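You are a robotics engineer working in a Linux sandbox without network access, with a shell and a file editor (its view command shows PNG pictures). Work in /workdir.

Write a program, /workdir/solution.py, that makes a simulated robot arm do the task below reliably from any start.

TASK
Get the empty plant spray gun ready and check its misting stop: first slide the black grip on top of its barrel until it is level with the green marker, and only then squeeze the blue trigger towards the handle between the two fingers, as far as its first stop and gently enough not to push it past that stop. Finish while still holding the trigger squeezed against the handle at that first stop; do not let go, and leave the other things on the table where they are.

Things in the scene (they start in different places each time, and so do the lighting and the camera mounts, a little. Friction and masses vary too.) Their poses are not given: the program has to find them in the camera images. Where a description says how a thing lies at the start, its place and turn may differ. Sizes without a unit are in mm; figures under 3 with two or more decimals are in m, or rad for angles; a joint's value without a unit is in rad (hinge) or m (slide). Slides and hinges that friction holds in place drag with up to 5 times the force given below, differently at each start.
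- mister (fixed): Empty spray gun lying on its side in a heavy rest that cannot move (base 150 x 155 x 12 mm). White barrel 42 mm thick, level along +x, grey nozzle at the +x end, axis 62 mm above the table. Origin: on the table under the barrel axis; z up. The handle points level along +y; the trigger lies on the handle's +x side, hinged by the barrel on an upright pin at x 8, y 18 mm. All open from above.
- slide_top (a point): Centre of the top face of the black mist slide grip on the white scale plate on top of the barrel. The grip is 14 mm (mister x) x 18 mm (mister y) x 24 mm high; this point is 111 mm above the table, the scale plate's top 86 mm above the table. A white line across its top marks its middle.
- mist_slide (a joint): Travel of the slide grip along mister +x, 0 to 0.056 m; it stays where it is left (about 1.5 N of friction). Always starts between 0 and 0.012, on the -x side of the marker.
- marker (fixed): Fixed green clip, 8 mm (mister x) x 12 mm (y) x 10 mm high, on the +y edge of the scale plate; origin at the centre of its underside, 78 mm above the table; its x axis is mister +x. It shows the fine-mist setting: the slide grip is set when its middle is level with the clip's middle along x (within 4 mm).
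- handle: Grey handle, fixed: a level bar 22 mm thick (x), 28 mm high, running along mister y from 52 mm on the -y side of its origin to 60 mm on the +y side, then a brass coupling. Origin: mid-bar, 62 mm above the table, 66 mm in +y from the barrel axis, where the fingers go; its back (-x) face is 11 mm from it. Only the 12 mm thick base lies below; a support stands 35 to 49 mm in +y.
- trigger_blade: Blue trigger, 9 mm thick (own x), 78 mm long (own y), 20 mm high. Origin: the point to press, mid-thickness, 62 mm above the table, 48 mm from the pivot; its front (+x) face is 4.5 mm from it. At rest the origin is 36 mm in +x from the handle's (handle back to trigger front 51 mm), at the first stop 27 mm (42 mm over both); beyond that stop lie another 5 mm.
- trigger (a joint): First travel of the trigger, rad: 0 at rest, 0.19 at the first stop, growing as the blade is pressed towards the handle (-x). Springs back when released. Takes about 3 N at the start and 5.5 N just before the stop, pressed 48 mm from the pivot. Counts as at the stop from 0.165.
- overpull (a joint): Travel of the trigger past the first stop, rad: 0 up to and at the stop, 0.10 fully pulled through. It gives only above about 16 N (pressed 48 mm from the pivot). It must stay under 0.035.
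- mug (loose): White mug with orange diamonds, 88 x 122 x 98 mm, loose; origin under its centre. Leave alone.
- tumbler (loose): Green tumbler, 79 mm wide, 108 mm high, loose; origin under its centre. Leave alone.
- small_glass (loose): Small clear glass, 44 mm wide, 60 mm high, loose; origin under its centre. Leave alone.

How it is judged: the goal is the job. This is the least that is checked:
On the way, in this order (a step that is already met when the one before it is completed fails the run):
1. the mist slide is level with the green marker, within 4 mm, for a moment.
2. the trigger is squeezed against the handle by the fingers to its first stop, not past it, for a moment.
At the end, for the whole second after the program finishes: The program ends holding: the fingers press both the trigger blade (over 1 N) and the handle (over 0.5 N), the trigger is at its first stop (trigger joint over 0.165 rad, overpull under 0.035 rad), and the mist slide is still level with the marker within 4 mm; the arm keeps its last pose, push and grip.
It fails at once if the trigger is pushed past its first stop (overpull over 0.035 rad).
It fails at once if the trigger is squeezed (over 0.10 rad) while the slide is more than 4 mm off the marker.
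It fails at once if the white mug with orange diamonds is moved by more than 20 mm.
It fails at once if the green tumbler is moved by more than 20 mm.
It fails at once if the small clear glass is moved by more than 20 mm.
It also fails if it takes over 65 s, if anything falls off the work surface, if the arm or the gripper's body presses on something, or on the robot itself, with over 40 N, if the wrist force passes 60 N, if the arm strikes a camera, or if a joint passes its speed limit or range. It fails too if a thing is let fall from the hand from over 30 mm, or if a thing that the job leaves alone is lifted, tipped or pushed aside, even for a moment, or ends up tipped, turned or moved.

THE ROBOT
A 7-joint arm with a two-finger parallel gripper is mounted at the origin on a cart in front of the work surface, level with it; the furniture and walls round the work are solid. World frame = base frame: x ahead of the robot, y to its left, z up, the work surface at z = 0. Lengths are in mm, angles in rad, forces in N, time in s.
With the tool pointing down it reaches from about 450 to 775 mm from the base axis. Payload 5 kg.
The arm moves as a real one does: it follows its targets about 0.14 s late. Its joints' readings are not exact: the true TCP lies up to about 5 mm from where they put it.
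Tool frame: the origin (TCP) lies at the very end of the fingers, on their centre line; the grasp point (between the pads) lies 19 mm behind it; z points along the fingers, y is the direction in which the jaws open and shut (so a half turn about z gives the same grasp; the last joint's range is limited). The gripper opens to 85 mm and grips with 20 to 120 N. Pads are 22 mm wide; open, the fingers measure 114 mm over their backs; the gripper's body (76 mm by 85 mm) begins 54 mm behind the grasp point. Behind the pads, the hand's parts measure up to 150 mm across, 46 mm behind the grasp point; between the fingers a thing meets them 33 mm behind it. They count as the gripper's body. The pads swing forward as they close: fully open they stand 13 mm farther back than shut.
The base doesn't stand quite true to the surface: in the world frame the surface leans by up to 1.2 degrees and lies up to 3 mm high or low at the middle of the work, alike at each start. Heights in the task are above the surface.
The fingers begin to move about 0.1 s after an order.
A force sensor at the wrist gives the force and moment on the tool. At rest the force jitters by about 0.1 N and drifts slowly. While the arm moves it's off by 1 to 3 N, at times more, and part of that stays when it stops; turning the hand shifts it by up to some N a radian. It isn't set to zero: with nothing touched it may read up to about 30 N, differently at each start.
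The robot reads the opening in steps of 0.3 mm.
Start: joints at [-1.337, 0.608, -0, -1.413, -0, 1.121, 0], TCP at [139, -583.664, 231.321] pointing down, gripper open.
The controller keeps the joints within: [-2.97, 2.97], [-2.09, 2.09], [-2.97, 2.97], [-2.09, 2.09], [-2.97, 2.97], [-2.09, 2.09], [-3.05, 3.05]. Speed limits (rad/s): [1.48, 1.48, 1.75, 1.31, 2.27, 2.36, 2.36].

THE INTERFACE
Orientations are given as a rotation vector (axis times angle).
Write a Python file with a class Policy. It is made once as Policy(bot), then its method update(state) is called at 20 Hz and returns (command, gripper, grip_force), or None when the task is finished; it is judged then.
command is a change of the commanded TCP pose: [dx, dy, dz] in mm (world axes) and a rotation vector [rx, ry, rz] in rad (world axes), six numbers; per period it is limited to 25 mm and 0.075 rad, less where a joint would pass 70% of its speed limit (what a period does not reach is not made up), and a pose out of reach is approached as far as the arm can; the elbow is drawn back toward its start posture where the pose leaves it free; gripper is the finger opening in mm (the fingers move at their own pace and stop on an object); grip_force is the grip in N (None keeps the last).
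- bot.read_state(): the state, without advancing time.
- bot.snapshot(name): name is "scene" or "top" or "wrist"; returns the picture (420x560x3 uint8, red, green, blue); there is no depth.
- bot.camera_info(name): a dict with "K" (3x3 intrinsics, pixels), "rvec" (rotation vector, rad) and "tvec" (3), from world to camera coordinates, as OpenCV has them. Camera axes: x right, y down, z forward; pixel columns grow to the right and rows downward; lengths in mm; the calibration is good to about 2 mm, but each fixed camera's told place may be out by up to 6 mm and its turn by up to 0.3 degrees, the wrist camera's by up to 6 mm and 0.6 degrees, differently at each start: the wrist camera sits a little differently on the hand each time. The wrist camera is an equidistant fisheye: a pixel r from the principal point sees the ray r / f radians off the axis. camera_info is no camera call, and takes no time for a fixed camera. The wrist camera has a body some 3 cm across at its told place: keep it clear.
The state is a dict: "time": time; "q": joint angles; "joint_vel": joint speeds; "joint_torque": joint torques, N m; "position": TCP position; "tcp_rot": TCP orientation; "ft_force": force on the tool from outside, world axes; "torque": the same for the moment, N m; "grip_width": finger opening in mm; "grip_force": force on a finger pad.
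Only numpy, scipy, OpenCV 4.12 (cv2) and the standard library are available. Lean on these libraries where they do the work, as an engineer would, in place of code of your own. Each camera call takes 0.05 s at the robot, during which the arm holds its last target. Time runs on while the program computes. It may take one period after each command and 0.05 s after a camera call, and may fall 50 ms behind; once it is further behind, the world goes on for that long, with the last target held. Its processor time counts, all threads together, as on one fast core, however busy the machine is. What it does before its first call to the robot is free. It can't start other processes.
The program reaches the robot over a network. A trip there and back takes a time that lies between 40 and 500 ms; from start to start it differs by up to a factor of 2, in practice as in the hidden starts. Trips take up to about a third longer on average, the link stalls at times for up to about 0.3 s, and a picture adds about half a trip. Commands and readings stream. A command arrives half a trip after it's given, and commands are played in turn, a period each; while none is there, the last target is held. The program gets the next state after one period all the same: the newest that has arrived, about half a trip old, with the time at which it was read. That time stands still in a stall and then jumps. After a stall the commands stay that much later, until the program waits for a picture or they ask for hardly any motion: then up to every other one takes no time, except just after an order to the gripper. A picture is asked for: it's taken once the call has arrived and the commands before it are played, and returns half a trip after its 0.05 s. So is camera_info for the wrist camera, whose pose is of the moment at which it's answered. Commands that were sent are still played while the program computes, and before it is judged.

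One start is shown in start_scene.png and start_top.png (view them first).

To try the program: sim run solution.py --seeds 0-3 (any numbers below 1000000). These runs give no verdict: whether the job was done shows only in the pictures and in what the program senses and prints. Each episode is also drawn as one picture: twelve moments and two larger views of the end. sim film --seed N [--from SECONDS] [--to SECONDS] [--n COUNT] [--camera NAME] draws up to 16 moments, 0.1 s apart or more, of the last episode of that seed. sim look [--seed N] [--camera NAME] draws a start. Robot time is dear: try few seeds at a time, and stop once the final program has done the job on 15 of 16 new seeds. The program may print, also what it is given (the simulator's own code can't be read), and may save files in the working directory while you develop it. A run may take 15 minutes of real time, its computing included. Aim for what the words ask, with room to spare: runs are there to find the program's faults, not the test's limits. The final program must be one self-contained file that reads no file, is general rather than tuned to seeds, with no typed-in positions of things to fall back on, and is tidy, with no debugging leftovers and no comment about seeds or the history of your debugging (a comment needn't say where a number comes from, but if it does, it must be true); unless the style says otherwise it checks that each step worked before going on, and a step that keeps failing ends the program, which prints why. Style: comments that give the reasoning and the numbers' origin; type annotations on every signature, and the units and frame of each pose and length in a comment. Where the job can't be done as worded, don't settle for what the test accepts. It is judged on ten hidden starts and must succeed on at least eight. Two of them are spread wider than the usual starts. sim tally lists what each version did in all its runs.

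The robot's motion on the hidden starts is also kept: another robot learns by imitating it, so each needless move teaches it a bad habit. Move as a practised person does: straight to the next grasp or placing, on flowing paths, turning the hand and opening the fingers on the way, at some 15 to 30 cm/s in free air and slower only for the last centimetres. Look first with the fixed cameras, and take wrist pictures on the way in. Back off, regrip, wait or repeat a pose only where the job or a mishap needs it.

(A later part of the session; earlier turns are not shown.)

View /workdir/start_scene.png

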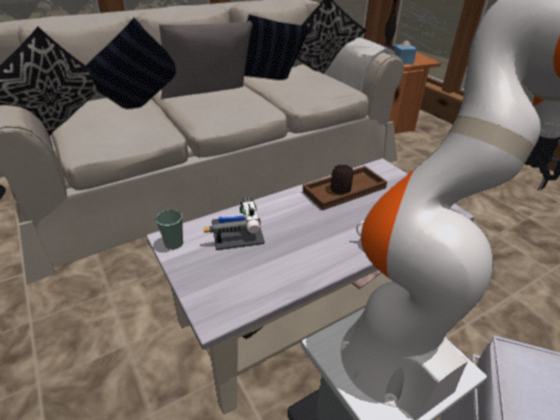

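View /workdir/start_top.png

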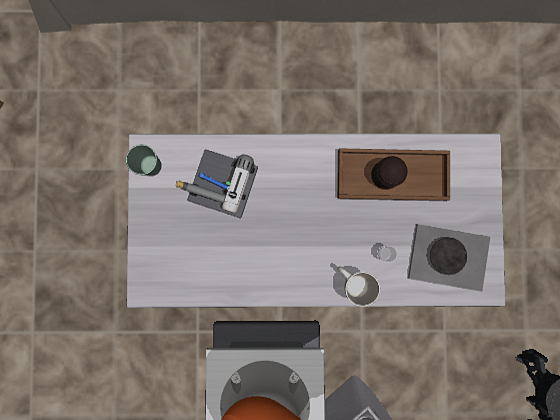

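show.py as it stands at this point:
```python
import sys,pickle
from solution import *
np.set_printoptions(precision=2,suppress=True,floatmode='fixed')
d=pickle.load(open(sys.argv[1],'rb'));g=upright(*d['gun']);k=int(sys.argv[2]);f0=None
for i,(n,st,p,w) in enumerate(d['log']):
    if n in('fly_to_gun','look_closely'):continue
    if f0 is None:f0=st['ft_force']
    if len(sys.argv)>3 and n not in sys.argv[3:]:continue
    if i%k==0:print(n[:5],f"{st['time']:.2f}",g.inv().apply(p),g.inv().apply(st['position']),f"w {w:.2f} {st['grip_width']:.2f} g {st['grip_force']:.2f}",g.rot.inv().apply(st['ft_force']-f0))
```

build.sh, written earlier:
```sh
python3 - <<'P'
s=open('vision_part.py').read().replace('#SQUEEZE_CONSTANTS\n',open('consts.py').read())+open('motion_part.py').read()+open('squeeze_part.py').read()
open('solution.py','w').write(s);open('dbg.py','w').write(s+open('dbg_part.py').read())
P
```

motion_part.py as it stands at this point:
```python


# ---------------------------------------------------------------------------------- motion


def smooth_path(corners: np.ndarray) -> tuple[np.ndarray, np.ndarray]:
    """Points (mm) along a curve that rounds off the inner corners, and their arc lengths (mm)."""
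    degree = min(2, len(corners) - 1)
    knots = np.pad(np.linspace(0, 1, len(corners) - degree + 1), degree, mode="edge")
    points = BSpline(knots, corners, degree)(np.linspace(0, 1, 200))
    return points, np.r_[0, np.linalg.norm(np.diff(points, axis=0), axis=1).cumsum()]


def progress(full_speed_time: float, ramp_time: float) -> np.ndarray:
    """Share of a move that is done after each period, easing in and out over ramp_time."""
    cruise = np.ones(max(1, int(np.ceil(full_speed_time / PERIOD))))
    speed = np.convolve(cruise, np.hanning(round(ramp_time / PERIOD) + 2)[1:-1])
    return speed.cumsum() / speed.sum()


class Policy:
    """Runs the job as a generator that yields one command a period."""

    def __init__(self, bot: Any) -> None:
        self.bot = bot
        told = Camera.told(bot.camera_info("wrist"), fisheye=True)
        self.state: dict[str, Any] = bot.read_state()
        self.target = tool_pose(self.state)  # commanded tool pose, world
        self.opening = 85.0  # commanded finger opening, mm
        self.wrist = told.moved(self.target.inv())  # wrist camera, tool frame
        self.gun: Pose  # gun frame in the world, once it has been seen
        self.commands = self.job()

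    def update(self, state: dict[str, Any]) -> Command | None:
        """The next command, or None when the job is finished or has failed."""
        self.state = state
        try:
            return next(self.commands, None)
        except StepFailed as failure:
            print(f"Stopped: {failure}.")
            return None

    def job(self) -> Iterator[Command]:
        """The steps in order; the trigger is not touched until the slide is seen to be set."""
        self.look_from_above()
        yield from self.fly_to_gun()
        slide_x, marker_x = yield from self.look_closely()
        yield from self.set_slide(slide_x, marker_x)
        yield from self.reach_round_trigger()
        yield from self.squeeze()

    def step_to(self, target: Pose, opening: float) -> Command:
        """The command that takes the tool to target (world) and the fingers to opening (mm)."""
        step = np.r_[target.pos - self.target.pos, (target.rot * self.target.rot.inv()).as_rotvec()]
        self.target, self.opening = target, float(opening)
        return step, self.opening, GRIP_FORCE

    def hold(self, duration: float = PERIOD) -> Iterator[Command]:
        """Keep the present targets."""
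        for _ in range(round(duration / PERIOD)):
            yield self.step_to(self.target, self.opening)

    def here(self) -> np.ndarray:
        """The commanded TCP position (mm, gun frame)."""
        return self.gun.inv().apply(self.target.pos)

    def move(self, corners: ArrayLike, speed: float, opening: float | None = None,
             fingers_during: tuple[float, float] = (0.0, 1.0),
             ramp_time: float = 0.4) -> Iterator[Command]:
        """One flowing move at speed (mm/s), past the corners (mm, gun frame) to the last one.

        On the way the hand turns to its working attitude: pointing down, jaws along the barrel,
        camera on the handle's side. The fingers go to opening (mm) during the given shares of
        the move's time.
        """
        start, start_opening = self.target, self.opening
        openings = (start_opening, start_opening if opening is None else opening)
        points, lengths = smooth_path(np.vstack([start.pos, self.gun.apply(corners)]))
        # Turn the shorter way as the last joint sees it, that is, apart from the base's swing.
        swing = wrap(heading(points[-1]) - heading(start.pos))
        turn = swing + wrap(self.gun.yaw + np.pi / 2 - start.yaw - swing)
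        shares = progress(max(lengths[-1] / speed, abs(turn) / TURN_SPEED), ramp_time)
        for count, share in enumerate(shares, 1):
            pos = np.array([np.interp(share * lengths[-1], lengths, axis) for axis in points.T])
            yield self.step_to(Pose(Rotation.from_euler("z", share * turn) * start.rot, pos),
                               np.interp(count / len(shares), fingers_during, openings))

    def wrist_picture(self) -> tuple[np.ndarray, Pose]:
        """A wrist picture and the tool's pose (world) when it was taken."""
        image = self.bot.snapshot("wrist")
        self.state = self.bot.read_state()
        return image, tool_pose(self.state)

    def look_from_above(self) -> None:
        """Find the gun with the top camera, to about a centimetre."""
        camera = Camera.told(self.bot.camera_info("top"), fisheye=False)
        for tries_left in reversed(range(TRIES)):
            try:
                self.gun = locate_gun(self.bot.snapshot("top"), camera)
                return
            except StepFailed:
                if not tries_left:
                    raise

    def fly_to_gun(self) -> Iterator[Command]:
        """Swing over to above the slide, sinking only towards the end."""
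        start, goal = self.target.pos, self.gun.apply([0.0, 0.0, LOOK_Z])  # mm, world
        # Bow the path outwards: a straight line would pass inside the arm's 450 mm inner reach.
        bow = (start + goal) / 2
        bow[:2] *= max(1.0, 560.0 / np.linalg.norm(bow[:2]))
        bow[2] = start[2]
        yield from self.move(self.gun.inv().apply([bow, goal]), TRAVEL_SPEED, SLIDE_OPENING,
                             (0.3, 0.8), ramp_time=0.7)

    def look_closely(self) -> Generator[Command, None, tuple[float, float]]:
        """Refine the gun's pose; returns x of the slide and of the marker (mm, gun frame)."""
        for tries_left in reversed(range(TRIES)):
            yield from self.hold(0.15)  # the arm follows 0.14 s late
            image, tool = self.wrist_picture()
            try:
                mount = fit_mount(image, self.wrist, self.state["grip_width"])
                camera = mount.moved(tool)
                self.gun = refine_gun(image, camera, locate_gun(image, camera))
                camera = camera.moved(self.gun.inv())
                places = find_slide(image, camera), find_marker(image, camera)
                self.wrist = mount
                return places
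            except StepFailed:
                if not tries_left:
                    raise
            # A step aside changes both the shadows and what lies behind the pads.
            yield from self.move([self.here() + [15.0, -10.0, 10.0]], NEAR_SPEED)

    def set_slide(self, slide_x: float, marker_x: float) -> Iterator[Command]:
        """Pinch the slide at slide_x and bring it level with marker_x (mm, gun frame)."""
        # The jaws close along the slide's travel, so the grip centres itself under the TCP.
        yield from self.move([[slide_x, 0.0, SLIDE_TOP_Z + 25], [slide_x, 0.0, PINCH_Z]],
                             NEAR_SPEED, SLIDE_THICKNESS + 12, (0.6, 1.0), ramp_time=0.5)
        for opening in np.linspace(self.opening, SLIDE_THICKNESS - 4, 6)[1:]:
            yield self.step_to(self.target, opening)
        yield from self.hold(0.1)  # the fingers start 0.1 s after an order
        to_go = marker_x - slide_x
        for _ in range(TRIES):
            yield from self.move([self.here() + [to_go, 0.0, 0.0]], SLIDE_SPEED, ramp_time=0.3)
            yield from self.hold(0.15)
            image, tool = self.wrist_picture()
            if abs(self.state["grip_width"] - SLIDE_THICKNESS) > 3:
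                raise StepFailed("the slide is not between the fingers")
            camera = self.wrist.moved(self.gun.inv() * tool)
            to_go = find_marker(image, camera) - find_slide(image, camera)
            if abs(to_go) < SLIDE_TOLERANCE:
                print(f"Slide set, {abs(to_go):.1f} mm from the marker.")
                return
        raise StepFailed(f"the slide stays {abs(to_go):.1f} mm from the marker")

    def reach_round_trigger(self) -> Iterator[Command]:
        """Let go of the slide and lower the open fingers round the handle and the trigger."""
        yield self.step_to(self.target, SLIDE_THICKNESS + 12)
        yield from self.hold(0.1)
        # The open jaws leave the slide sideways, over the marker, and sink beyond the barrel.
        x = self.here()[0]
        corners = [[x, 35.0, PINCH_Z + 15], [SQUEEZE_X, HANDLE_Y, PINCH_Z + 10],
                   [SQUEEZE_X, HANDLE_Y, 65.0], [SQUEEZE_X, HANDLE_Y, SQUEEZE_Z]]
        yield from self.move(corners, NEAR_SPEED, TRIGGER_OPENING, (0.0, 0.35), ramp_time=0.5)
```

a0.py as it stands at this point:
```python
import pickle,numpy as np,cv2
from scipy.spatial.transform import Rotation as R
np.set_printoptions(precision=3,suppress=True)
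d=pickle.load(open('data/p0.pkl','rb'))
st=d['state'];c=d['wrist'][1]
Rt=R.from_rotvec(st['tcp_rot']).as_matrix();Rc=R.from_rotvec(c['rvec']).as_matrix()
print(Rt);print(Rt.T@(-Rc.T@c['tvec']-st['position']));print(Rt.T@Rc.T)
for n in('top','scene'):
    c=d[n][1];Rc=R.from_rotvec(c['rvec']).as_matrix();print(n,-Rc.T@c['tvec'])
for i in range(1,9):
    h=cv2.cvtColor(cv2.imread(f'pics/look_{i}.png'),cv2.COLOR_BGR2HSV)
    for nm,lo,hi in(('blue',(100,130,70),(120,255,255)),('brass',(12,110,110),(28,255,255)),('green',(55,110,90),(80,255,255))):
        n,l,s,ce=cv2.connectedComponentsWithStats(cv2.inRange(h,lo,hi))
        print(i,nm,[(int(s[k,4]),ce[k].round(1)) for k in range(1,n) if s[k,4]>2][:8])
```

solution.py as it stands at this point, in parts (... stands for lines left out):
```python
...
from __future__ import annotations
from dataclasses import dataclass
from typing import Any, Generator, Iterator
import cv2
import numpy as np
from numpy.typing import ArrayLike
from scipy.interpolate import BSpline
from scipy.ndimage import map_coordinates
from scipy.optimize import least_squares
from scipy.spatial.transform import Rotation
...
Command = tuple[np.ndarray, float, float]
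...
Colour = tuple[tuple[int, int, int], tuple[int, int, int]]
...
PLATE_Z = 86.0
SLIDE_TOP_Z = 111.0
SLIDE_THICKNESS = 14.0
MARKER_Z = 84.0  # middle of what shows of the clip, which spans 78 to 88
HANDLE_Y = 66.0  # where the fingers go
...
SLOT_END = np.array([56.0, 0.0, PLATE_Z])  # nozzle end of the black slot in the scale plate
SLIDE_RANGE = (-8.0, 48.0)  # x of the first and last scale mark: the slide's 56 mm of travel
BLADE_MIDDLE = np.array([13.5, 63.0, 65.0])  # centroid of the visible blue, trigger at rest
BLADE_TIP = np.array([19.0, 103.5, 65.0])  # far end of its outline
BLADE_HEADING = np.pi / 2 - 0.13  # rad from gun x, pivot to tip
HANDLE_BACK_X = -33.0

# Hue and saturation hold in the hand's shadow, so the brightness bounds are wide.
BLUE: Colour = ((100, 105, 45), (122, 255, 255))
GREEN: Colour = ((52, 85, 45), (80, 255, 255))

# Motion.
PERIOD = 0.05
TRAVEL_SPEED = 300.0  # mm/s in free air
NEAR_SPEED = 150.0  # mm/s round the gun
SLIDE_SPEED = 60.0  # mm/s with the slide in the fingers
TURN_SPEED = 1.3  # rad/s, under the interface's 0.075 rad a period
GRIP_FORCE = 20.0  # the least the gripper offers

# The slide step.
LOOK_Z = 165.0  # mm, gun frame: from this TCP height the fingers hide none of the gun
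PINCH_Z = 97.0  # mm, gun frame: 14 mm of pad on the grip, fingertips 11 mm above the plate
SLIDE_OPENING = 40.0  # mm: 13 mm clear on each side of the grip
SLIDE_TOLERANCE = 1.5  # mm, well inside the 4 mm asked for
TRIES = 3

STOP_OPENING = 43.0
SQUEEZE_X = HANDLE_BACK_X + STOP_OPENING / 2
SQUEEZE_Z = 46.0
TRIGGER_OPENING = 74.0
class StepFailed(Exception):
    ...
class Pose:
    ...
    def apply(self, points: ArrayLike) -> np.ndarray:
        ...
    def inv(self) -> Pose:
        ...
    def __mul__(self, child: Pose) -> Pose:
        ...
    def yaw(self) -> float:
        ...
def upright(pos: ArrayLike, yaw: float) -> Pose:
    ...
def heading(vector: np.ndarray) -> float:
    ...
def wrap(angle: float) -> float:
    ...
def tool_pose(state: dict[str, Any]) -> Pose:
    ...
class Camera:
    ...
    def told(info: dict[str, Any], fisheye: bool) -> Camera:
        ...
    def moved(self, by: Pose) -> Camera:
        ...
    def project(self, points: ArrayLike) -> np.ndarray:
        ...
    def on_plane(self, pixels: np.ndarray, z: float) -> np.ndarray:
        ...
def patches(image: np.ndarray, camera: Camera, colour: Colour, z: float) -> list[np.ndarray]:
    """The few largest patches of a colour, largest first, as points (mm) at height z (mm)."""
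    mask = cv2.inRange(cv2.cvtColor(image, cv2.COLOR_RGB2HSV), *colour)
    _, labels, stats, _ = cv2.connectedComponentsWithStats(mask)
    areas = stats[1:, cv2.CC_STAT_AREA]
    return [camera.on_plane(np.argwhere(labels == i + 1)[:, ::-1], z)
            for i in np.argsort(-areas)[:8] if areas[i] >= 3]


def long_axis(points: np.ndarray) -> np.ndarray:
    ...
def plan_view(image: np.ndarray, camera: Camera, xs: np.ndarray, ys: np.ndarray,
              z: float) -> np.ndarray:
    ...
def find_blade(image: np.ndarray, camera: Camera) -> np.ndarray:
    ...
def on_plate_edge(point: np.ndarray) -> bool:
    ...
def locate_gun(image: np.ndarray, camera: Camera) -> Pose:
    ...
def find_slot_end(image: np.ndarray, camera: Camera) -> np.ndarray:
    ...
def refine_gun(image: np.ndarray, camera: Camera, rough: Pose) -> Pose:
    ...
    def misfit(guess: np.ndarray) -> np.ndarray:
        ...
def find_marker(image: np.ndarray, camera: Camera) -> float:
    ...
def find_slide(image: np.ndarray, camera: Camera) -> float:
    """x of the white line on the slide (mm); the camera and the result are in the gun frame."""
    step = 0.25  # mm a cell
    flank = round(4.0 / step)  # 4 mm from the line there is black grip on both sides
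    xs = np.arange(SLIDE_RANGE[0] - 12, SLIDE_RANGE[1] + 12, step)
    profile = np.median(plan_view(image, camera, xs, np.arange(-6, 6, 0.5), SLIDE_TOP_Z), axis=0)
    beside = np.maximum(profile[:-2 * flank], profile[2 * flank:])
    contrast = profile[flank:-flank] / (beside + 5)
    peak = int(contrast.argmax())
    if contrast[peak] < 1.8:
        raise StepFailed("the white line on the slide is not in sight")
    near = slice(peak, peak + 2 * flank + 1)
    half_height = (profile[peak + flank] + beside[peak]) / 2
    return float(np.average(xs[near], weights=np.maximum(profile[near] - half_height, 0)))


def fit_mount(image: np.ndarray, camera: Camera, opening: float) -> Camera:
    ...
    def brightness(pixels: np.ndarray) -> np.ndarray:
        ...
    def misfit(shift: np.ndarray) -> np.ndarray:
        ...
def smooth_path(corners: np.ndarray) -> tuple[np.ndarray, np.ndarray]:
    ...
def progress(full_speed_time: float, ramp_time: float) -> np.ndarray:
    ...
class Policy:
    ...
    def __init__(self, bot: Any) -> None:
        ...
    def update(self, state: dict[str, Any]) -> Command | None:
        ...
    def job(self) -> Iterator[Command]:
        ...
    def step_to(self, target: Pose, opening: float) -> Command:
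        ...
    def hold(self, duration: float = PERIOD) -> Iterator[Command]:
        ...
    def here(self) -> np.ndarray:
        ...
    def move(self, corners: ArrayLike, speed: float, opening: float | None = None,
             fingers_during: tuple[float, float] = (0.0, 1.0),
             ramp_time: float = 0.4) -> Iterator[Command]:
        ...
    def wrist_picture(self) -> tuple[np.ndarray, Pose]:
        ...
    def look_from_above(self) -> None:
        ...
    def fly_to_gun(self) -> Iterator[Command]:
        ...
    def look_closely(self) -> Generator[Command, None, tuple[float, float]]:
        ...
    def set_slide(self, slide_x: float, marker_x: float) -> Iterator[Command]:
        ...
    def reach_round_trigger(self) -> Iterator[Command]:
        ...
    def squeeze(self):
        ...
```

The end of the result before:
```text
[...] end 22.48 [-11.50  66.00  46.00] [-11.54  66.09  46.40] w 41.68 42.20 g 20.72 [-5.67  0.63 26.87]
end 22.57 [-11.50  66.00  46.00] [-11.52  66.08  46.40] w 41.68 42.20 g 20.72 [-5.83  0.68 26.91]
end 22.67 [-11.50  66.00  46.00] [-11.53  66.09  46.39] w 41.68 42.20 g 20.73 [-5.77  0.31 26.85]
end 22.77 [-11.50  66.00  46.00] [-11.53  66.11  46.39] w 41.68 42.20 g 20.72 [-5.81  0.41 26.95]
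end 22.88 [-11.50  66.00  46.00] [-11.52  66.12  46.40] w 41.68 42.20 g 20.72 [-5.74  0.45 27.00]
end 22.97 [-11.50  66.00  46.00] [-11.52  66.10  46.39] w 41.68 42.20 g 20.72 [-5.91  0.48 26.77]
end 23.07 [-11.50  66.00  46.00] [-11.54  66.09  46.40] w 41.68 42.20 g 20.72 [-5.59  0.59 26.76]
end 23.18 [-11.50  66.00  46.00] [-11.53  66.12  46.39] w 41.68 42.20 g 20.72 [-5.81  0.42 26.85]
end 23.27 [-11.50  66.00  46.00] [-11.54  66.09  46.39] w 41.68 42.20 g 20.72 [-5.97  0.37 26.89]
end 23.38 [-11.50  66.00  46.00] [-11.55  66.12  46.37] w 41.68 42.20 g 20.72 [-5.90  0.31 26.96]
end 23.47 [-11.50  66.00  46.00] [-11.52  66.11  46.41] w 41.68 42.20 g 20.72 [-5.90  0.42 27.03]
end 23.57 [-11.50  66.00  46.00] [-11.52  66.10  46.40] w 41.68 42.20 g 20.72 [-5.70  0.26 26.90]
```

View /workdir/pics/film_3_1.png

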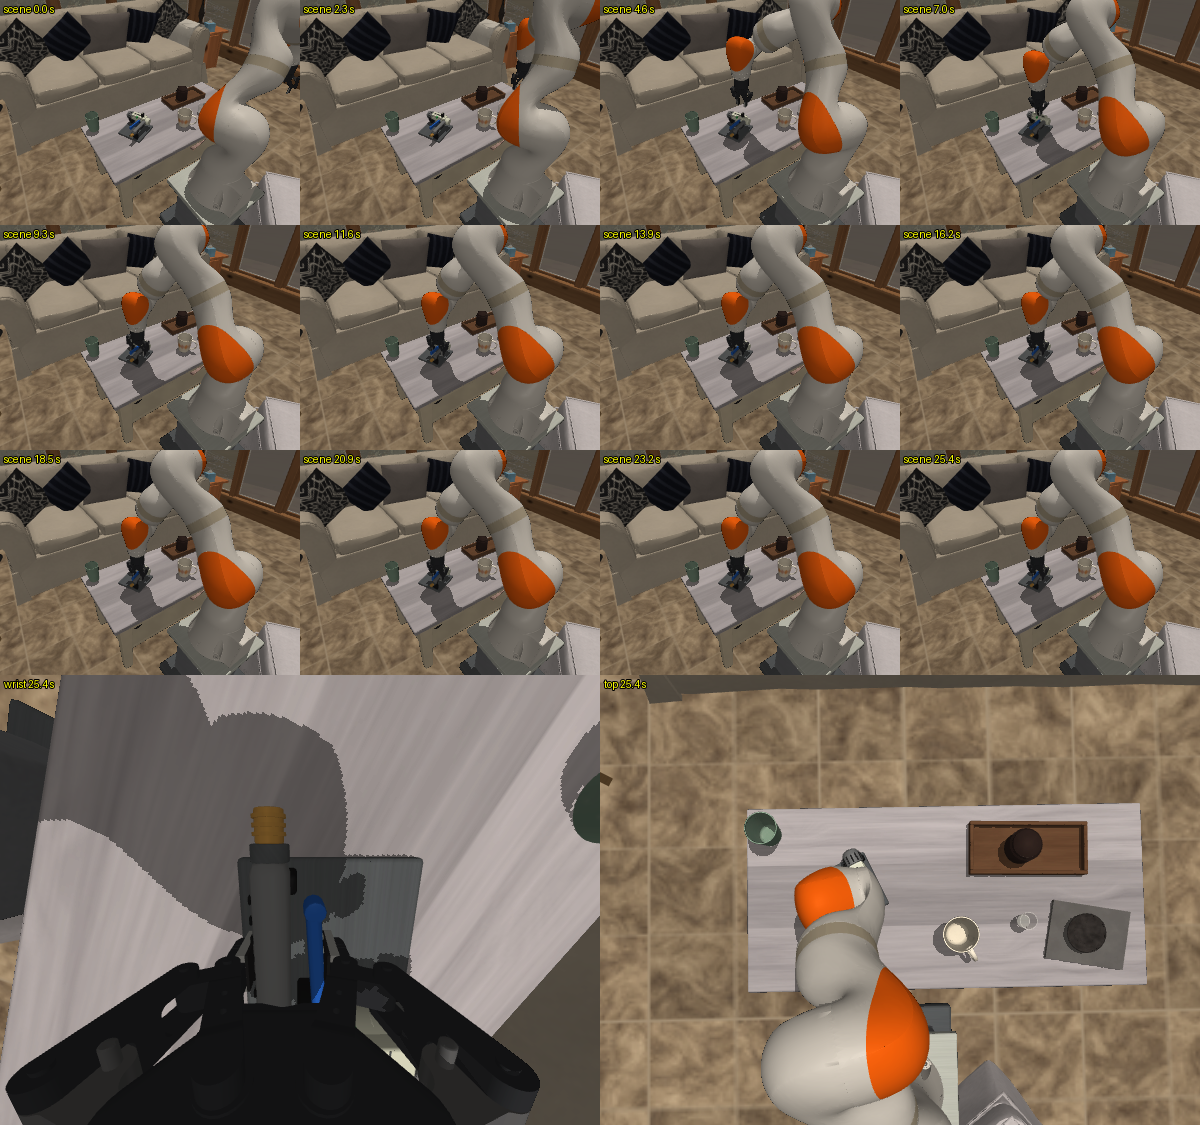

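```bash
cd /workdir; cat > consts.py <<'E'
# The trigger step. At its stop the blade leans in, so the pad bears on it with its edge, 37 mm
# from the pivot. There the task's 5.5 N and 16 N at 48 mm become 7 N (stop reached) and 21 N
# (stop gives). The least grip is too close to that, so the opening is steered instead.
TRIGGER_FORCE = 12.0
TRIGGER_BAND = (10.0, 14.5)  # N: firmly at the stop, and under 16 N wherever the pad bears
HANDLE_MIN_FORCE = 4.0
STOP_OPENING = 42.5  # mm, measured where the force starts to climb
TRIGGER_OPENING = 72.0  # mm: 5 mm clear of the resting blade
# TCP (mm, gun frame). It is set 0.5 mm towards +x so that an error tends to load the handle.
SQUEEZE_X = HANDLE_BACK_X + STOP_OPENING / 2 + 0.5
SQUEEZE_Z = 48.0  # the pads cover the blade's height, 52 to 72
# Measured stiffness: 13 N per mm of opening at the stop, about 10 N per mm of sideways shift.
# These gains (mm/s per N) settle in about 1 s, twice the delay from command to reading.
CLOSE_GAIN = 0.08
CENTRE_GAIN = 0.10
PAD_SWING = 0.14  # mm that the pads advance per mm of closing, near the stop

E
cat > squeeze_part.py <<'E'
    def pad_forces(self) -> tuple[float, float]:
        """The pads' forces on the trigger and on the handle.

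        The grip reading is their mean and the wrist force along the barrel their difference.
        """
        mean = self.state["grip_force"]
        along = self.gun.rot.inv().apply(self.state["ft_force"])[0]
        # While the jaws are wide the handle's pad is free, which gives the wrist sensor's zero.
        if self.state["grip_width"] > STOP_OPENING + 7 or not self.zeros:
            self.zeros.append(along - 2 * mean)
        difference = along - np.median(self.zeros[-7:])
        return mean + difference / 2, mean - difference / 2

    def close_to(self, opening: float, shift: float = 0.0) -> Command:
        """The command for an opening (mm) and a shift of the hand along gun x (mm)."""
        # Over the last 8 mm the hand rises as the pads swing forward, so they do not drag.
        near = STOP_OPENING + 8
        rise = PAD_SWING * (min(self.opening, near) - min(opening, near))
        pos = self.gun.apply(self.here() + [shift, 0.0, rise])
        return self.step_to(Pose(self.target.rot, pos), opening)

    def squeeze(self) -> Iterator[Command]:
        """Close to just short of the stop, then by feel until both pads press steadily."""
        for share in progress(0.7, 0.6):
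            if self.pad_forces()[0] > TRIGGER_BAND[0]:
                break
            yield self.close_to(TRIGGER_OPENING + share * (STOP_OPENING - TRIGGER_OPENING))

        last_time = unsettled_at = self.state["time"]
        deadline = last_time + 20.0
        while self.state["time"] < deadline:
            trigger, handle = self.pad_forces()
            width, now = self.state["grip_width"], self.state["time"]
            stalled, last_time = now == last_time, now
            still_closing = width > self.opening + 1.5 and trigger < TRIGGER_BAND[0]
            if not (TRIGGER_BAND[0] < trigger < TRIGGER_BAND[1] and handle > HANDLE_MIN_FORCE):
                unsettled_at = now
            if now - unsettled_at > 0.4:
                if abs(width - STOP_OPENING) > 1.5:
                    raise StepFailed(f"the fingers are held at {width:.1f} mm, not at the stop")
                print(f"Holding the trigger at its first stop: {trigger:.1f} N on the trigger, "
                      f"{handle:.1f} N on the handle, opening {width:.1f} mm.")
                return
            if stalled or still_closing:  # steering on an outdated reading would overshoot
                yield from self.hold()
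                continue
            closing = CLOSE_GAIN * PERIOD * (TRIGGER_FORCE - trigger)
            shift = CENTRE_GAIN * PERIOD * (trigger - handle)
            if handle < 1.0:  # bring the free pad to the handle and leave the other where it is
                closing += 2 * shift
            yield self.close_to(self.opening - closing, shift)
        raise StepFailed("the squeeze does not settle at the first stop")
E
python3 - <<'E'
s=open('motion_part.py').read()
s=s.replace("""        yield from self.hold(0.1)  # the fingers start 0.1 s after an order
        to_go = marker_x - slide_x
""","""        to_go = marker_x - slide_x + 0.5  # the arm gives about 0.5 mm under the slide's drag
""")
s=s.replace("""SLIDE_THICKNESS + 12)
        yield from self.hold(0.1)
""","""SLIDE_THICKNESS + 12)
""")
s=s.replace("""        self.commands = self.job()""","""        self.zeros: list[float] = []  # wrist force readings along gun x that stand for no load
        self.commands = self.job()""")
open('motion_part.py','w').write(s)
s=open('vision_part.py').read()
s=s.replace("SLIDE_TOLERANCE = 1.5  # mm, well inside the 4 mm asked for","SLIDE_TOLERANCE = 2.0  # mm, half of the 4 mm asked for")
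open('vision_part.py','w').write(s)
E
sh build.sh; rm data/r_*; sim run dbg.py --seeds 2-4
```

```text
seed 2: ran (14.67 s)
  peaks (forces smoothed over 0.04 s; joint_speed as a share of its limit): {'wrist_N': 19.79, 'joint_speed': 0.34}
  printed:
    Slide set, 0.0 mm from the marker.
    Holding the trigger at its first stop: 12.3 N on the trigger, 14.4 N on the handle, opening 42.2 mm.
    data/r_556_-4.pkl gun [556.9  -4.1  -3.3] -0.413 mount [ 5.2 -0.7  2.3]
seed 3: ran (14.0 s)
  peaks (forces smoothed over 0.04 s; joint_speed as a share of its limit): {'wrist_N': 13.01, 'joint_speed': 0.4}
  printed:
    Slide set, 0.5 mm from the marker.
    Holding the trigger at its first stop: 11.4 N on the trigger, 11.9 N on the handle, opening 42.5 mm.
    data/r_430_124.pkl gun [430.1 124.7  -4.7] 0.083 mount [ 0.6 -0.2  6.1]
seed 4: ran (14.26 s)
  peaks (forces smoothed over 0.04 s; joint_speed as a share of its limit): {'wrist_N': 8.38, 'joint_speed': 0.39}
  printed:
    Slide set, 0.3 mm from the marker.
    Holding the trigger at its first stop: 11.3 N on the trigger, 11.8 N on the handle, opening 42.2 mm.
    data/r_456_63.pkl gun [456.1  63.8  -3. ] -0.41 mount [ 0.3 -0.1 -2.8]
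seed 2 drawn, picture: /workdir/pics/film_6_2.png
seed 3 drawn, picture: /workdir/pics/film_6_3.png
seed 4 drawn, picture: /workdir/pics/film_6_4.png
3 run
```

```bash
cd /workdir; cat > audit.py <<'E'
import sys,pickle,glob,os
from solution import *
np.set_printoptions(precision=1,suppress=True)
tiles=[]
for fn in sorted(glob.glob('data/r_*'),key=os.path.getmtime):
    d=pickle.load(open(fn,'rb'));g=upright(*d['gun']);K,r,p=d['wrist'];M=Camera(K,Pose(Rotation.from_rotvec(r),p),True)
    W=[(im,st) for n,im,st in d['pics'] if n=='wrist'];cam=lambda st:M.moved(g.inv()*tool_pose(st))
    top=locate_gun([im for n,im,_ in d['pics'] if n=='top'][-1],Camera.told([im for n,im,_ in d['pics'] if n=='info_top'][0],False))
    tiles.append(np.hstack([W[0][0][60:330,190:420],W[-2][0][60:330,160:390],W[-1][0][110:380,190:400]]))
    S=[st for n,st,_,_ in d['log'] if n in('squeeze','end')]
    try:
        fx=np.array([g.rot.inv().apply(s['ft_force'])[0] for s in S]);gg=np.array([s['grip_force'] for s in S]);w=np.array([s['grip_width'] for s in S])
        zs=(fx-2*gg)[w>49.5][-7:];z=np.median(zs);ft=gg+(fx-z)/2;fh=gg-(fx-z)/2
        b2=find_blade(W[-2][0],cam(W[-2][1])).mean(0);sl=find_slide(W[-2][0],cam(W[-2][1]))-g.inv().apply(W[-2][1]['position'])[0]
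        def knob(im,st):
            b=patches(im,cam(st),BLUE,65)[0];return b[b[:,1]>b[:,1].max()-10].mean(0)
        ang=(knob(*W[0])-knob(*W[-1]))[0]/80
        print(f"{fn[7:-4]:9s} pics {len(W)-1} top",g.inv().apply(top.pos),f"{top.yaw-g.yaw:.3f} blade2 {b2[0]:.1f} slide-tcp {sl:.1f} zero sd {zs.std():.1f} Ft max {ft.max():.1f} end {ft[-20:].min():.1f} Fh max {fh.max():.1f} end {fh[-20:].min():.1f} w {w.min():.1f} cmd {d['log'][-1][3]:.2f} x {g.inv().apply(d['log'][-1][2])[0]:.2f} trig {ang:.3f} T {S[-30]['time']-S[0]['time']:.1f}")
    except Exception as e:print(fn,'ERR',e)
while len(tiles)%3:tiles.append(tiles[0]*0)
cv2.imwrite('m.png',np.vstack([np.hstack(tiles[i:i+3]) for i in range(0,len(tiles),3)])[...,::-1])
E
python3 audit.py; python3 show.py data/r_556_-4.pkl 2 squeeze
```

View /workdir/m.png

```text
430_124   pics 2 top [ 2.7 -8.1  4.7] 0.002 blade2 14.3 slide-tcp 0.1 zero sd 0.1 Ft max 12.0 end 11.8 Fh max 12.6 end 12.5 w 42.5 cmd 42.14 x -11.36 trig 0.190 T 2.8
456_63    pics 2 top [-2.9 -1.2  3. ] -0.024 blade2 13.9 slide-tcp -0.1 zero sd 0.1 Ft max 11.8 end 11.6 Fh max 12.3 end 12.1 w 42.2 cmd 42.06 x -11.31 trig 0.189 T 2.9
556_-4    pics 2 top [ 6.8 -1.5  3.3] 0.016 blade2 13.6 slide-tcp 0.1 zero sd 0.2 Ft max 13.5 end 13.4 Fh max 20.6 end 13.7 w 42.2 cmd 42.02 x -12.64 trig 0.208 T 3.0
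squee 8.40 [-11.25  66.00  48.00] [-11.09  65.95  66.26] w 71.89 72.07 g 0.00 [ 1.12 -1.19 -1.40]
squee 8.48 [-11.25  66.00  48.00] [-11.26  65.97  57.82] w 71.21 72.07 g 0.00 [ 1.63 -1.94 -1.65]
squee 8.57 [-11.25  66.00  48.00] [-11.34  65.96  51.90] w 69.42 72.07 g 0.00 [ 0.83 -2.05 -2.36]
squee 8.70 [-11.25  66.00  48.00] [-11.33  65.96  48.77] w 66.39 72.07 g 0.00 [ 0.74 -1.74 -0.98]
squee 8.80 [-11.25  66.00  48.00] [-11.32  65.97  48.16] w 62.50 71.76 g 0.00 [ 0.45 -1.77 -0.68]
squee 8.89 [-11.25  66.00  48.00] [-11.28  66.01  48.05] w 58.30 71.15 g 0.00 [ 0.37 -1.68 -0.61]
squee 9.00 [-11.25  66.00  48.00] [-11.26  66.03  48.02] w 54.09 69.61 g 0.00 [ 0.57 -1.69 -0.77]
squee 9.09 [-11.25  66.00  48.07] [-11.27  66.00  48.00] w 49.98 66.53 g 0.00 [ 0.59 -1.97 -0.74]
squee 9.20 [-11.25  66.00  48.57] [-11.25  66.00  48.01] w 46.45 62.52 g 0.00 [ 0.43 -1.68 -0.69]
squee 9.29 [-11.25  66.00  48.91] [-11.13  66.04  48.04] w 44.02 58.52 g 1.32 [ 3.61 -0.49  1.38]
squee 9.40 [-11.25  66.00  49.07] [-10.88  66.13  48.18] w 42.84 54.21 g 1.49 [ 3.51 -0.98  2.19]
squee 9.49 [-11.25  66.00  49.12] [-10.82  66.15  48.28] w 42.52 50.20 g 1.70 [ 3.97 -0.93  2.25]
squee 9.58 [-11.25  66.00  49.12] [-10.80  66.20  48.58] w 42.50 46.82 g 1.92 [ 4.49 -0.34  2.75]
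squee 9.62 [-11.25  66.00  49.12] [-10.78  66.23  48.73] w 42.50 45.89 g 7.05 [-2.31  0.40 10.17]
squee 9.80 [-11.36  66.00  49.13] [-12.03  66.22  49.15] w 42.46 43.12 g 13.03 [-11.18  -0.29  12.97]
squee 9.90 [-11.50  66.00  49.13] [-12.19  66.26  49.18] w 42.42 42.81 g 13.83 [-12.86  -0.09  13.13]
squee 9.95 [-11.63  66.00  49.14] [-12.19  66.21  49.17] w 42.38 42.81 g 13.77 [-12.78   0.07  12.46]
squee 10.10 [-11.76  66.00  49.14] [-12.20  66.23  49.19] w 42.34 42.81 g 13.71 [-12.73   0.15  11.95]
squee 10.18 [-11.89  66.00  49.15] [-12.19  66.25  49.20] w 42.30 42.81 g 13.42 [-11.99  -0.02  11.64]
squee 10.28 [-12.01  66.00  49.15] [-12.21  66.26  49.21] w 42.26 42.81 g 12.98 [-11.00   0.49  10.85]
squee 10.40 [-12.12  66.00  49.16] [-12.29  66.26  49.20] w 42.22 42.81 g 12.35 [-9.84  0.38  9.55]
squee 10.47 [-12.22  66.00  49.16] [-12.32  66.26  49.21] w 42.19 42.50 g 12.01 [-8.92  0.39  8.82]
squee 10.60 [-12.30  66.00  49.17] [-12.36  66.26  49.23] w 42.15 42.50 g 11.31 [-7.66  0.51  7.90]
squee 10.66 [-12.38  66.00  49.17] [-12.40  66.25  49.22] w 42.11 42.50 g 11.12 [-7.03  0.82  7.37]
squee 10.80 [-12.45  66.00  49.18] [-12.44  66.25  49.25] w 42.08 42.50 g 11.30 [-5.41  0.63  6.27]
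squee 10.86 [-12.50  66.00  49.18] [-12.48  66.25  49.24] w 42.05 42.50 g 11.65 [-5.04  0.74  5.93]
squee 11.00 [-12.55  66.00  49.19] [-12.52  66.26  49.26] w 42.03 42.50 g 12.06 [-3.45  0.85  4.61]
squee 11.07 [-12.58  66.00  49.19] [-12.56  66.27  49.27] w 42.02 42.50 g 12.48 [-3.15  0.58  4.41]
squee 11.20 [-12.61  66.00  49.19] [-12.56  66.25  49.27] w 42.02 42.50 g 12.86 [-2.04  1.00  3.62]
squee 11.28 [-12.64  66.00  49.19] [-12.57  66.25  49.29] w 42.02 42.20 g 13.18 [-1.75  0.87  3.41]
```

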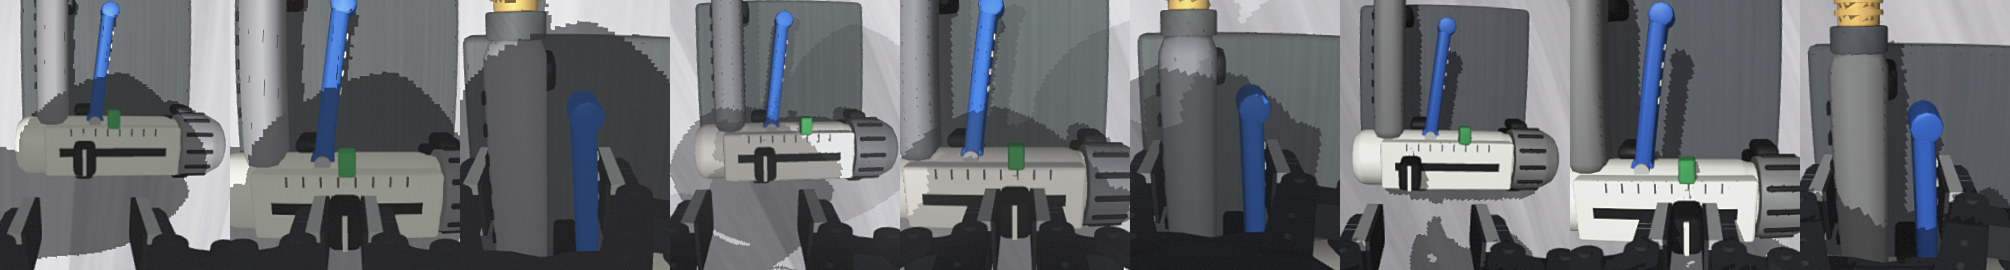

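```bash
cd /workdir; python3 - <<'E'
s=open('vision_part.py').read()
s=s.replace("""    profile = np.median(plan_view(image, camera, xs, np.arange(-6, 6, 0.5), SLIDE_TOP_Z), axis=0)
""","""    ys = np.arange(-3, 7, 0.5)  # the hand can hide the line's far end while it holds the slide
    profile = np.median(plan_view(image, camera, xs, ys, SLIDE_TOP_Z), axis=0)
""")
s=s.replace("""GRIP_FORCE = 20.0  # the least the gripper offers
""","""GRIP_FORCE = 20.0  # the least the gripper offers
BLOCKED_FORCE = 45.0  # at the wrist: about twice what the job needs, and under the 60 N limit
""")
open('vision_part.py','w').write(s)
s=open('motion_part.py').read()
s=s.replace("""        try:
            return next(self.commands, None)""","""        try:
            if np.linalg.norm(state["ft_force"] - self.free_force) > BLOCKED_FORCE:
                raise StepFailed("the hand has run into something")
            return next(self.commands, None)""")
s=s.replace("""        self.zeros: list""","""        self.free_force = self.state["ft_force"]  # wrist force (world) with nothing touched
        self.zeros: list""")
s=s.replace("""                self.wrist = mount
""","""                self.wrist = mount
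                self.free_force = self.state["ft_force"]  # turning the hand has shifted it
""")
open('motion_part.py','w').write(s)
s=open('squeeze_part.py').read()
s=s.replace("""            if stalled or""","""            if width < STOP_OPENING - 3:
                raise StepFailed("the fingers closed without meeting the trigger's stop")
            if stalled or""")
open('squeeze_part.py','w').write(s)
s=open('audit.py').read()
s=s.replace("return b[b[:,1]>b[:,1].max()-10].mean(0)","br=[q for q in patches(im,cam(st),((12,110,60),(28,255,255)),62) if np.linalg.norm(q.mean(0)[:2]-[-22,140])<15][0];return b[b[:,1]>b[:,1].max()-10].mean(0)-br.mean(0)")
s=s.replace("        ang=(knob(*W[0])-knob(*W[-1]))[0]/80","        try:ang=(knob(*W[0])-knob(*W[-1]))[0]/80\n        except IndexError:ang=np.nan")
open('audit.py','w').write(s)
E
sh build.sh; python3 audit.py
for s in $(seq 100 129); do sim look --seed $s --camera top >/dev/null; done
cat > stress.py <<'E'
import pickle,glob
from solution import *
np.set_printoptions(precision=2,suppress=True)
def var(im):
    for g in((1,1,1),(.55,.55,.55),(1.35,1.35,1.35),(1.1,1,.85),(.85,1,1.15)): yield np.clip(im*np.array(g),0,255).astype('u1')
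c=Camera.told(pickle.load(open('data/p0.pkl','rb'))['top'][1],False);P=[]
for i in [*range(1,9),*range(11,41)]:
    for k,im in enumerate(var(cv2.imread(f'pics/look_{i}.png')[...,::-1])):
        try:g=locate_gun(im,c);P.append([*g.pos[:2],g.yaw,np.hypot(*g.pos[:2])])
        except StepFailed as e:print(i,k,e)
print(np.min(P,0),np.max(P,0))
for fn in glob.glob('data/r_*'):
    d=pickle.load(open(fn,'rb'));m0=Camera.told(d['pics'][0][1],True).moved(tool_pose(d['log'][0][1]).inv())
    W=[(im,st) for n,im,st in d['pics'] if n=='wrist'];o=[]
    for k,(a,b) in enumerate(zip(var(W[0][0]),var(W[-2][0]))):
        try:
            m=fit_mount(a,m0,W[0][1]['grip_width']);cam=m.moved(tool_pose(W[0][1]));g=refine_gun(a,cam,locate_gun(a,cam));l=cam.moved(g.inv());l2=m.moved(g.inv()*tool_pose(W[-2][1]))
            o.append([*g.pos,g.yaw*57,find_marker(a,l)-find_slide(a,l),find_marker(b,l2)-find_slide(b,l2)])
        except StepFailed as e:print(fn,k,e)
    print(fn,np.ptp(o,axis=0))
E
python3 stress.py
```

```text
430_124   pics 2 top [ 2.7 -8.1  4.7] 0.002 blade2 14.3 slide-tcp 0.0 zero sd 0.1 Ft max 12.0 end 11.8 Fh max 12.6 end 12.5 w 42.5 cmd 42.14 x -11.36 trig 0.201 T 2.8
456_63    pics 2 top [-2.9 -1.2  3. ] -0.024 blade2 13.9 slide-tcp -0.1 zero sd 0.1 Ft max 11.8 end 11.6 Fh max 12.3 end 12.1 w 42.2 cmd 42.06 x -11.31 trig 0.199 T 2.9
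556_-4    pics 2 top [ 6.8 -1.5  3.3] 0.016 blade2 13.6 slide-tcp 0.1 zero sd 0.2 Ft max 13.5 end 13.4 Fh max 20.6 end 13.7 w 42.2 cmd 42.02 x -12.64 trig 0.200 T 3.0
26 3 the blue trigger is not in sight
[433.99 -91.07  -0.49 451.24] [618.56 249.35   0.5  623.94]
data/r_556_-4.pkl [0.07 0.19 0.68 0.07 0.07 0.09]
data/r_456_63.pkl [0.32 0.55 1.74 0.24 0.41 0.09]
data/r_430_124.pkl [0.25 0.27 0.61 0.15 0.15 0.15]
```

```bash
cd /workdir; cat > a4.py <<'E'
from solution import *
im=cv2.imread('pics/look_26.png')[...,::-1];o=[]
for g in((1,1,1),(1.1,1,.85)):
    a=np.clip(im*np.array(g),0,255).astype('u1');h=cv2.cvtColor(a,cv2.COLOR_RGB2HSV);m=cv2.inRange(h,*BLUE)
    y,x=np.median(np.argwhere(m),0).astype(int);print(np.percentile(h[m>0],[2,50,98],axis=0))
    o+=[a[y-30:y+30,x-30:x+30,::-1],cv2.cvtColor(m,8)[y-30:y+30,x-30:x+30]]
cv2.imwrite('m.png',cv2.resize(np.hstack(o),None,fx=6,fy=6,interpolation=0))
E
python3 a4.py
```

View /workdir/m.png

```text
[[108.   115.64 160.1 ]
 [110.   123.5  192.5 ]
 [113.   135.36 200.  ]]
[[110. 113. 165.]
 [110. 113. 165.]
 [110. 113. 165.]]
```

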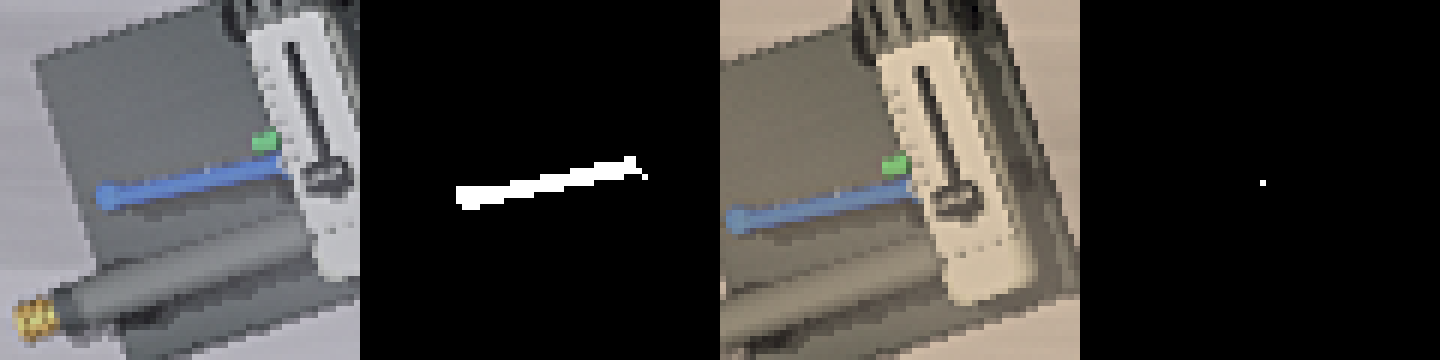

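```bash
cd /workdir; python3 - <<'E'
s=open('vision_part.py').read()
s=s.replace("""# Hue and saturation hold in the hand's shadow, so the brightness bounds are wide.
BLUE: Colour = ((100, 105, 45), (122, 255, 255))
GREEN: Colour = ((52, 85, 45), (80, 255, 255))""","""# Glare halves the saturation and the hand's shadow the brightness, so only the hue is narrow.
BLUE: Colour = ((100, 80, 45), (122, 255, 255))
GREEN: Colour = ((50, 70, 45), (80, 255, 255))""")
s=s.replace("""    mask = cv2.inRange(cv2.cvtColor(image, cv2.COLOR_RGB2HSV), *colour)
""","""    # The brightest tenth of the picture is pale table and white plate: it shows the light's tint.
    sample = image[::6, ::6].reshape(-1, 3).astype(float)
    white = np.median(sample[sample[:, 1] >= np.percentile(sample[:, 1], 90)], axis=0)
    balanced = cv2.transform(image, np.diag(white.mean() / white))
    mask = cv2.inRange(cv2.cvtColor(balanced, cv2.COLOR_RGB2HSV), *colour)
""").replace("Glare halves the saturation and","Glare lowers the saturation and")
open('vision_part.py','w').write(s)
E
sh build.sh; python3 stress.py; mkdir -p old; mv data/r_* old; sim run dbg.py --seeds 115-118; python3 audit.py
```

View /workdir/m.png

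```text
[434.67 -90.43  -0.49 451.43] [619.05 249.35   0.51 624.53]
data/r_556_-4.pkl [0.05 0.03 0.13 0.1  0.06 0.04]
data/r_456_63.pkl [0.36 0.31 0.58 0.25 0.29 0.1 ]
data/r_430_124.pkl [0.27 0.1  0.43 0.15 0.1  0.04]
seed 115: ran (14.04 s)
  peaks (forces smoothed over 0.04 s; joint_speed as a share of its limit): {'wrist_N': 11.31, 'joint_speed': 0.38}
  printed:
    Slide set, 0.2 mm from the marker.
    Holding the trigger at its first stop: 11.3 N on the trigger, 12.4 N on the handle, opening 42.2 mm.
    data/r_468_167.pkl gun [468.5 167.1  -3. ] 0.316 mount [-1.4  0.3 -3.6]
seed 116: ran (14.23 s)
  peaks (forces smoothed over 0.04 s; joint_speed as a share of its limit): {'wrist_N': 20.83, 'joint_speed': 0.35}
  printed:
    Slide set, 0.1 mm from the marker.
    Holding the trigger at its first stop: 11.8 N on the trigger, 14.7 N on the handle, opening 42.5 mm.
    data/r_570_102.pkl gun [570.2 102.3  -2.8] 0.44 mount [-4.   3.3  1.6]
seed 117: ran (14.85 s)
  peaks (forces smoothed over 0.04 s; joint_speed as a share of its limit): {'wrist_N': 20.35, 'joint_speed': 0.32}
  printed:
    Slide set, 0.3 mm from the marker.
    Holding the trigger at its first stop: 12.2 N on the trigger, 13.7 N on the handle, opening 42.2 mm.
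    data/r_600_-77.pkl gun [600.5 -77.6  -2.8] -0.14 mount [-1.3  0.1 -2.5]
seed 118: ran (14.65 s)
  peaks (forces smoothed over 0.04 s; joint_speed as a share of its limit): {'wrist_N': 17.98, 'joint_speed': 0.4}
  printed:
    Slide set, 0.1 mm from the marker.
    Holding the trigger at its first stop: 13.2 N on the trigger, 15.4 N on the handle, opening 42.5 mm.
    data/r_453_142.pkl gun [453.7 142.2  -5.3] -0.294 mount [-0.3  2.2  2.1]
seed 115 drawn, picture: /workdir/pics/film_10_115.png
seed 116 drawn, picture: /workdir/pics/film_10_116.png
seed 117 drawn, picture: /workdir/pics/film_10_117.png
seed 118 drawn, picture: /workdir/pics/film_10_118.png
4 run
468_167   pics 2 top [-0.2 -5.5  3. ] 0.000 blade2 14.2 slide-tcp -0.0 zero sd 0.2 Ft max 11.9 end 11.7 Fh max 12.6 end 12.3 w 42.2 cmd 42.06 x -11.66 trig 0.203 T 2.9
600_-77   pics 2 top [-4.7 -1.4  2.8] -0.013 blade2 13.6 slide-tcp 0.2 zero sd 0.2 Ft max 13.0 end 12.7 Fh max 20.6 end 13.1 w 42.2 cmd 42.00 x -12.55 trig 0.208 T 3.1
453_142   pics 2 top [-0.5  0.3  5.3] 0.004 blade2 13.8 slide-tcp 0.1 zero sd 0.5 Ft max 14.4 end 14.3 Fh max 20.4 end 14.7 w 42.5 cmd 42.15 x -12.44 trig 0.198 T 3.0
570_102   pics 2 top [ 0.2 -1.   2.8] 0.006 blade2 14.0 slide-tcp 0.1 zero sd 0.2 Ft max 12.4 end 12.2 Fh max 20.8 end 14.2 w 42.2 cmd 42.07 x -12.50 trig 0.200 T 2.8
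```

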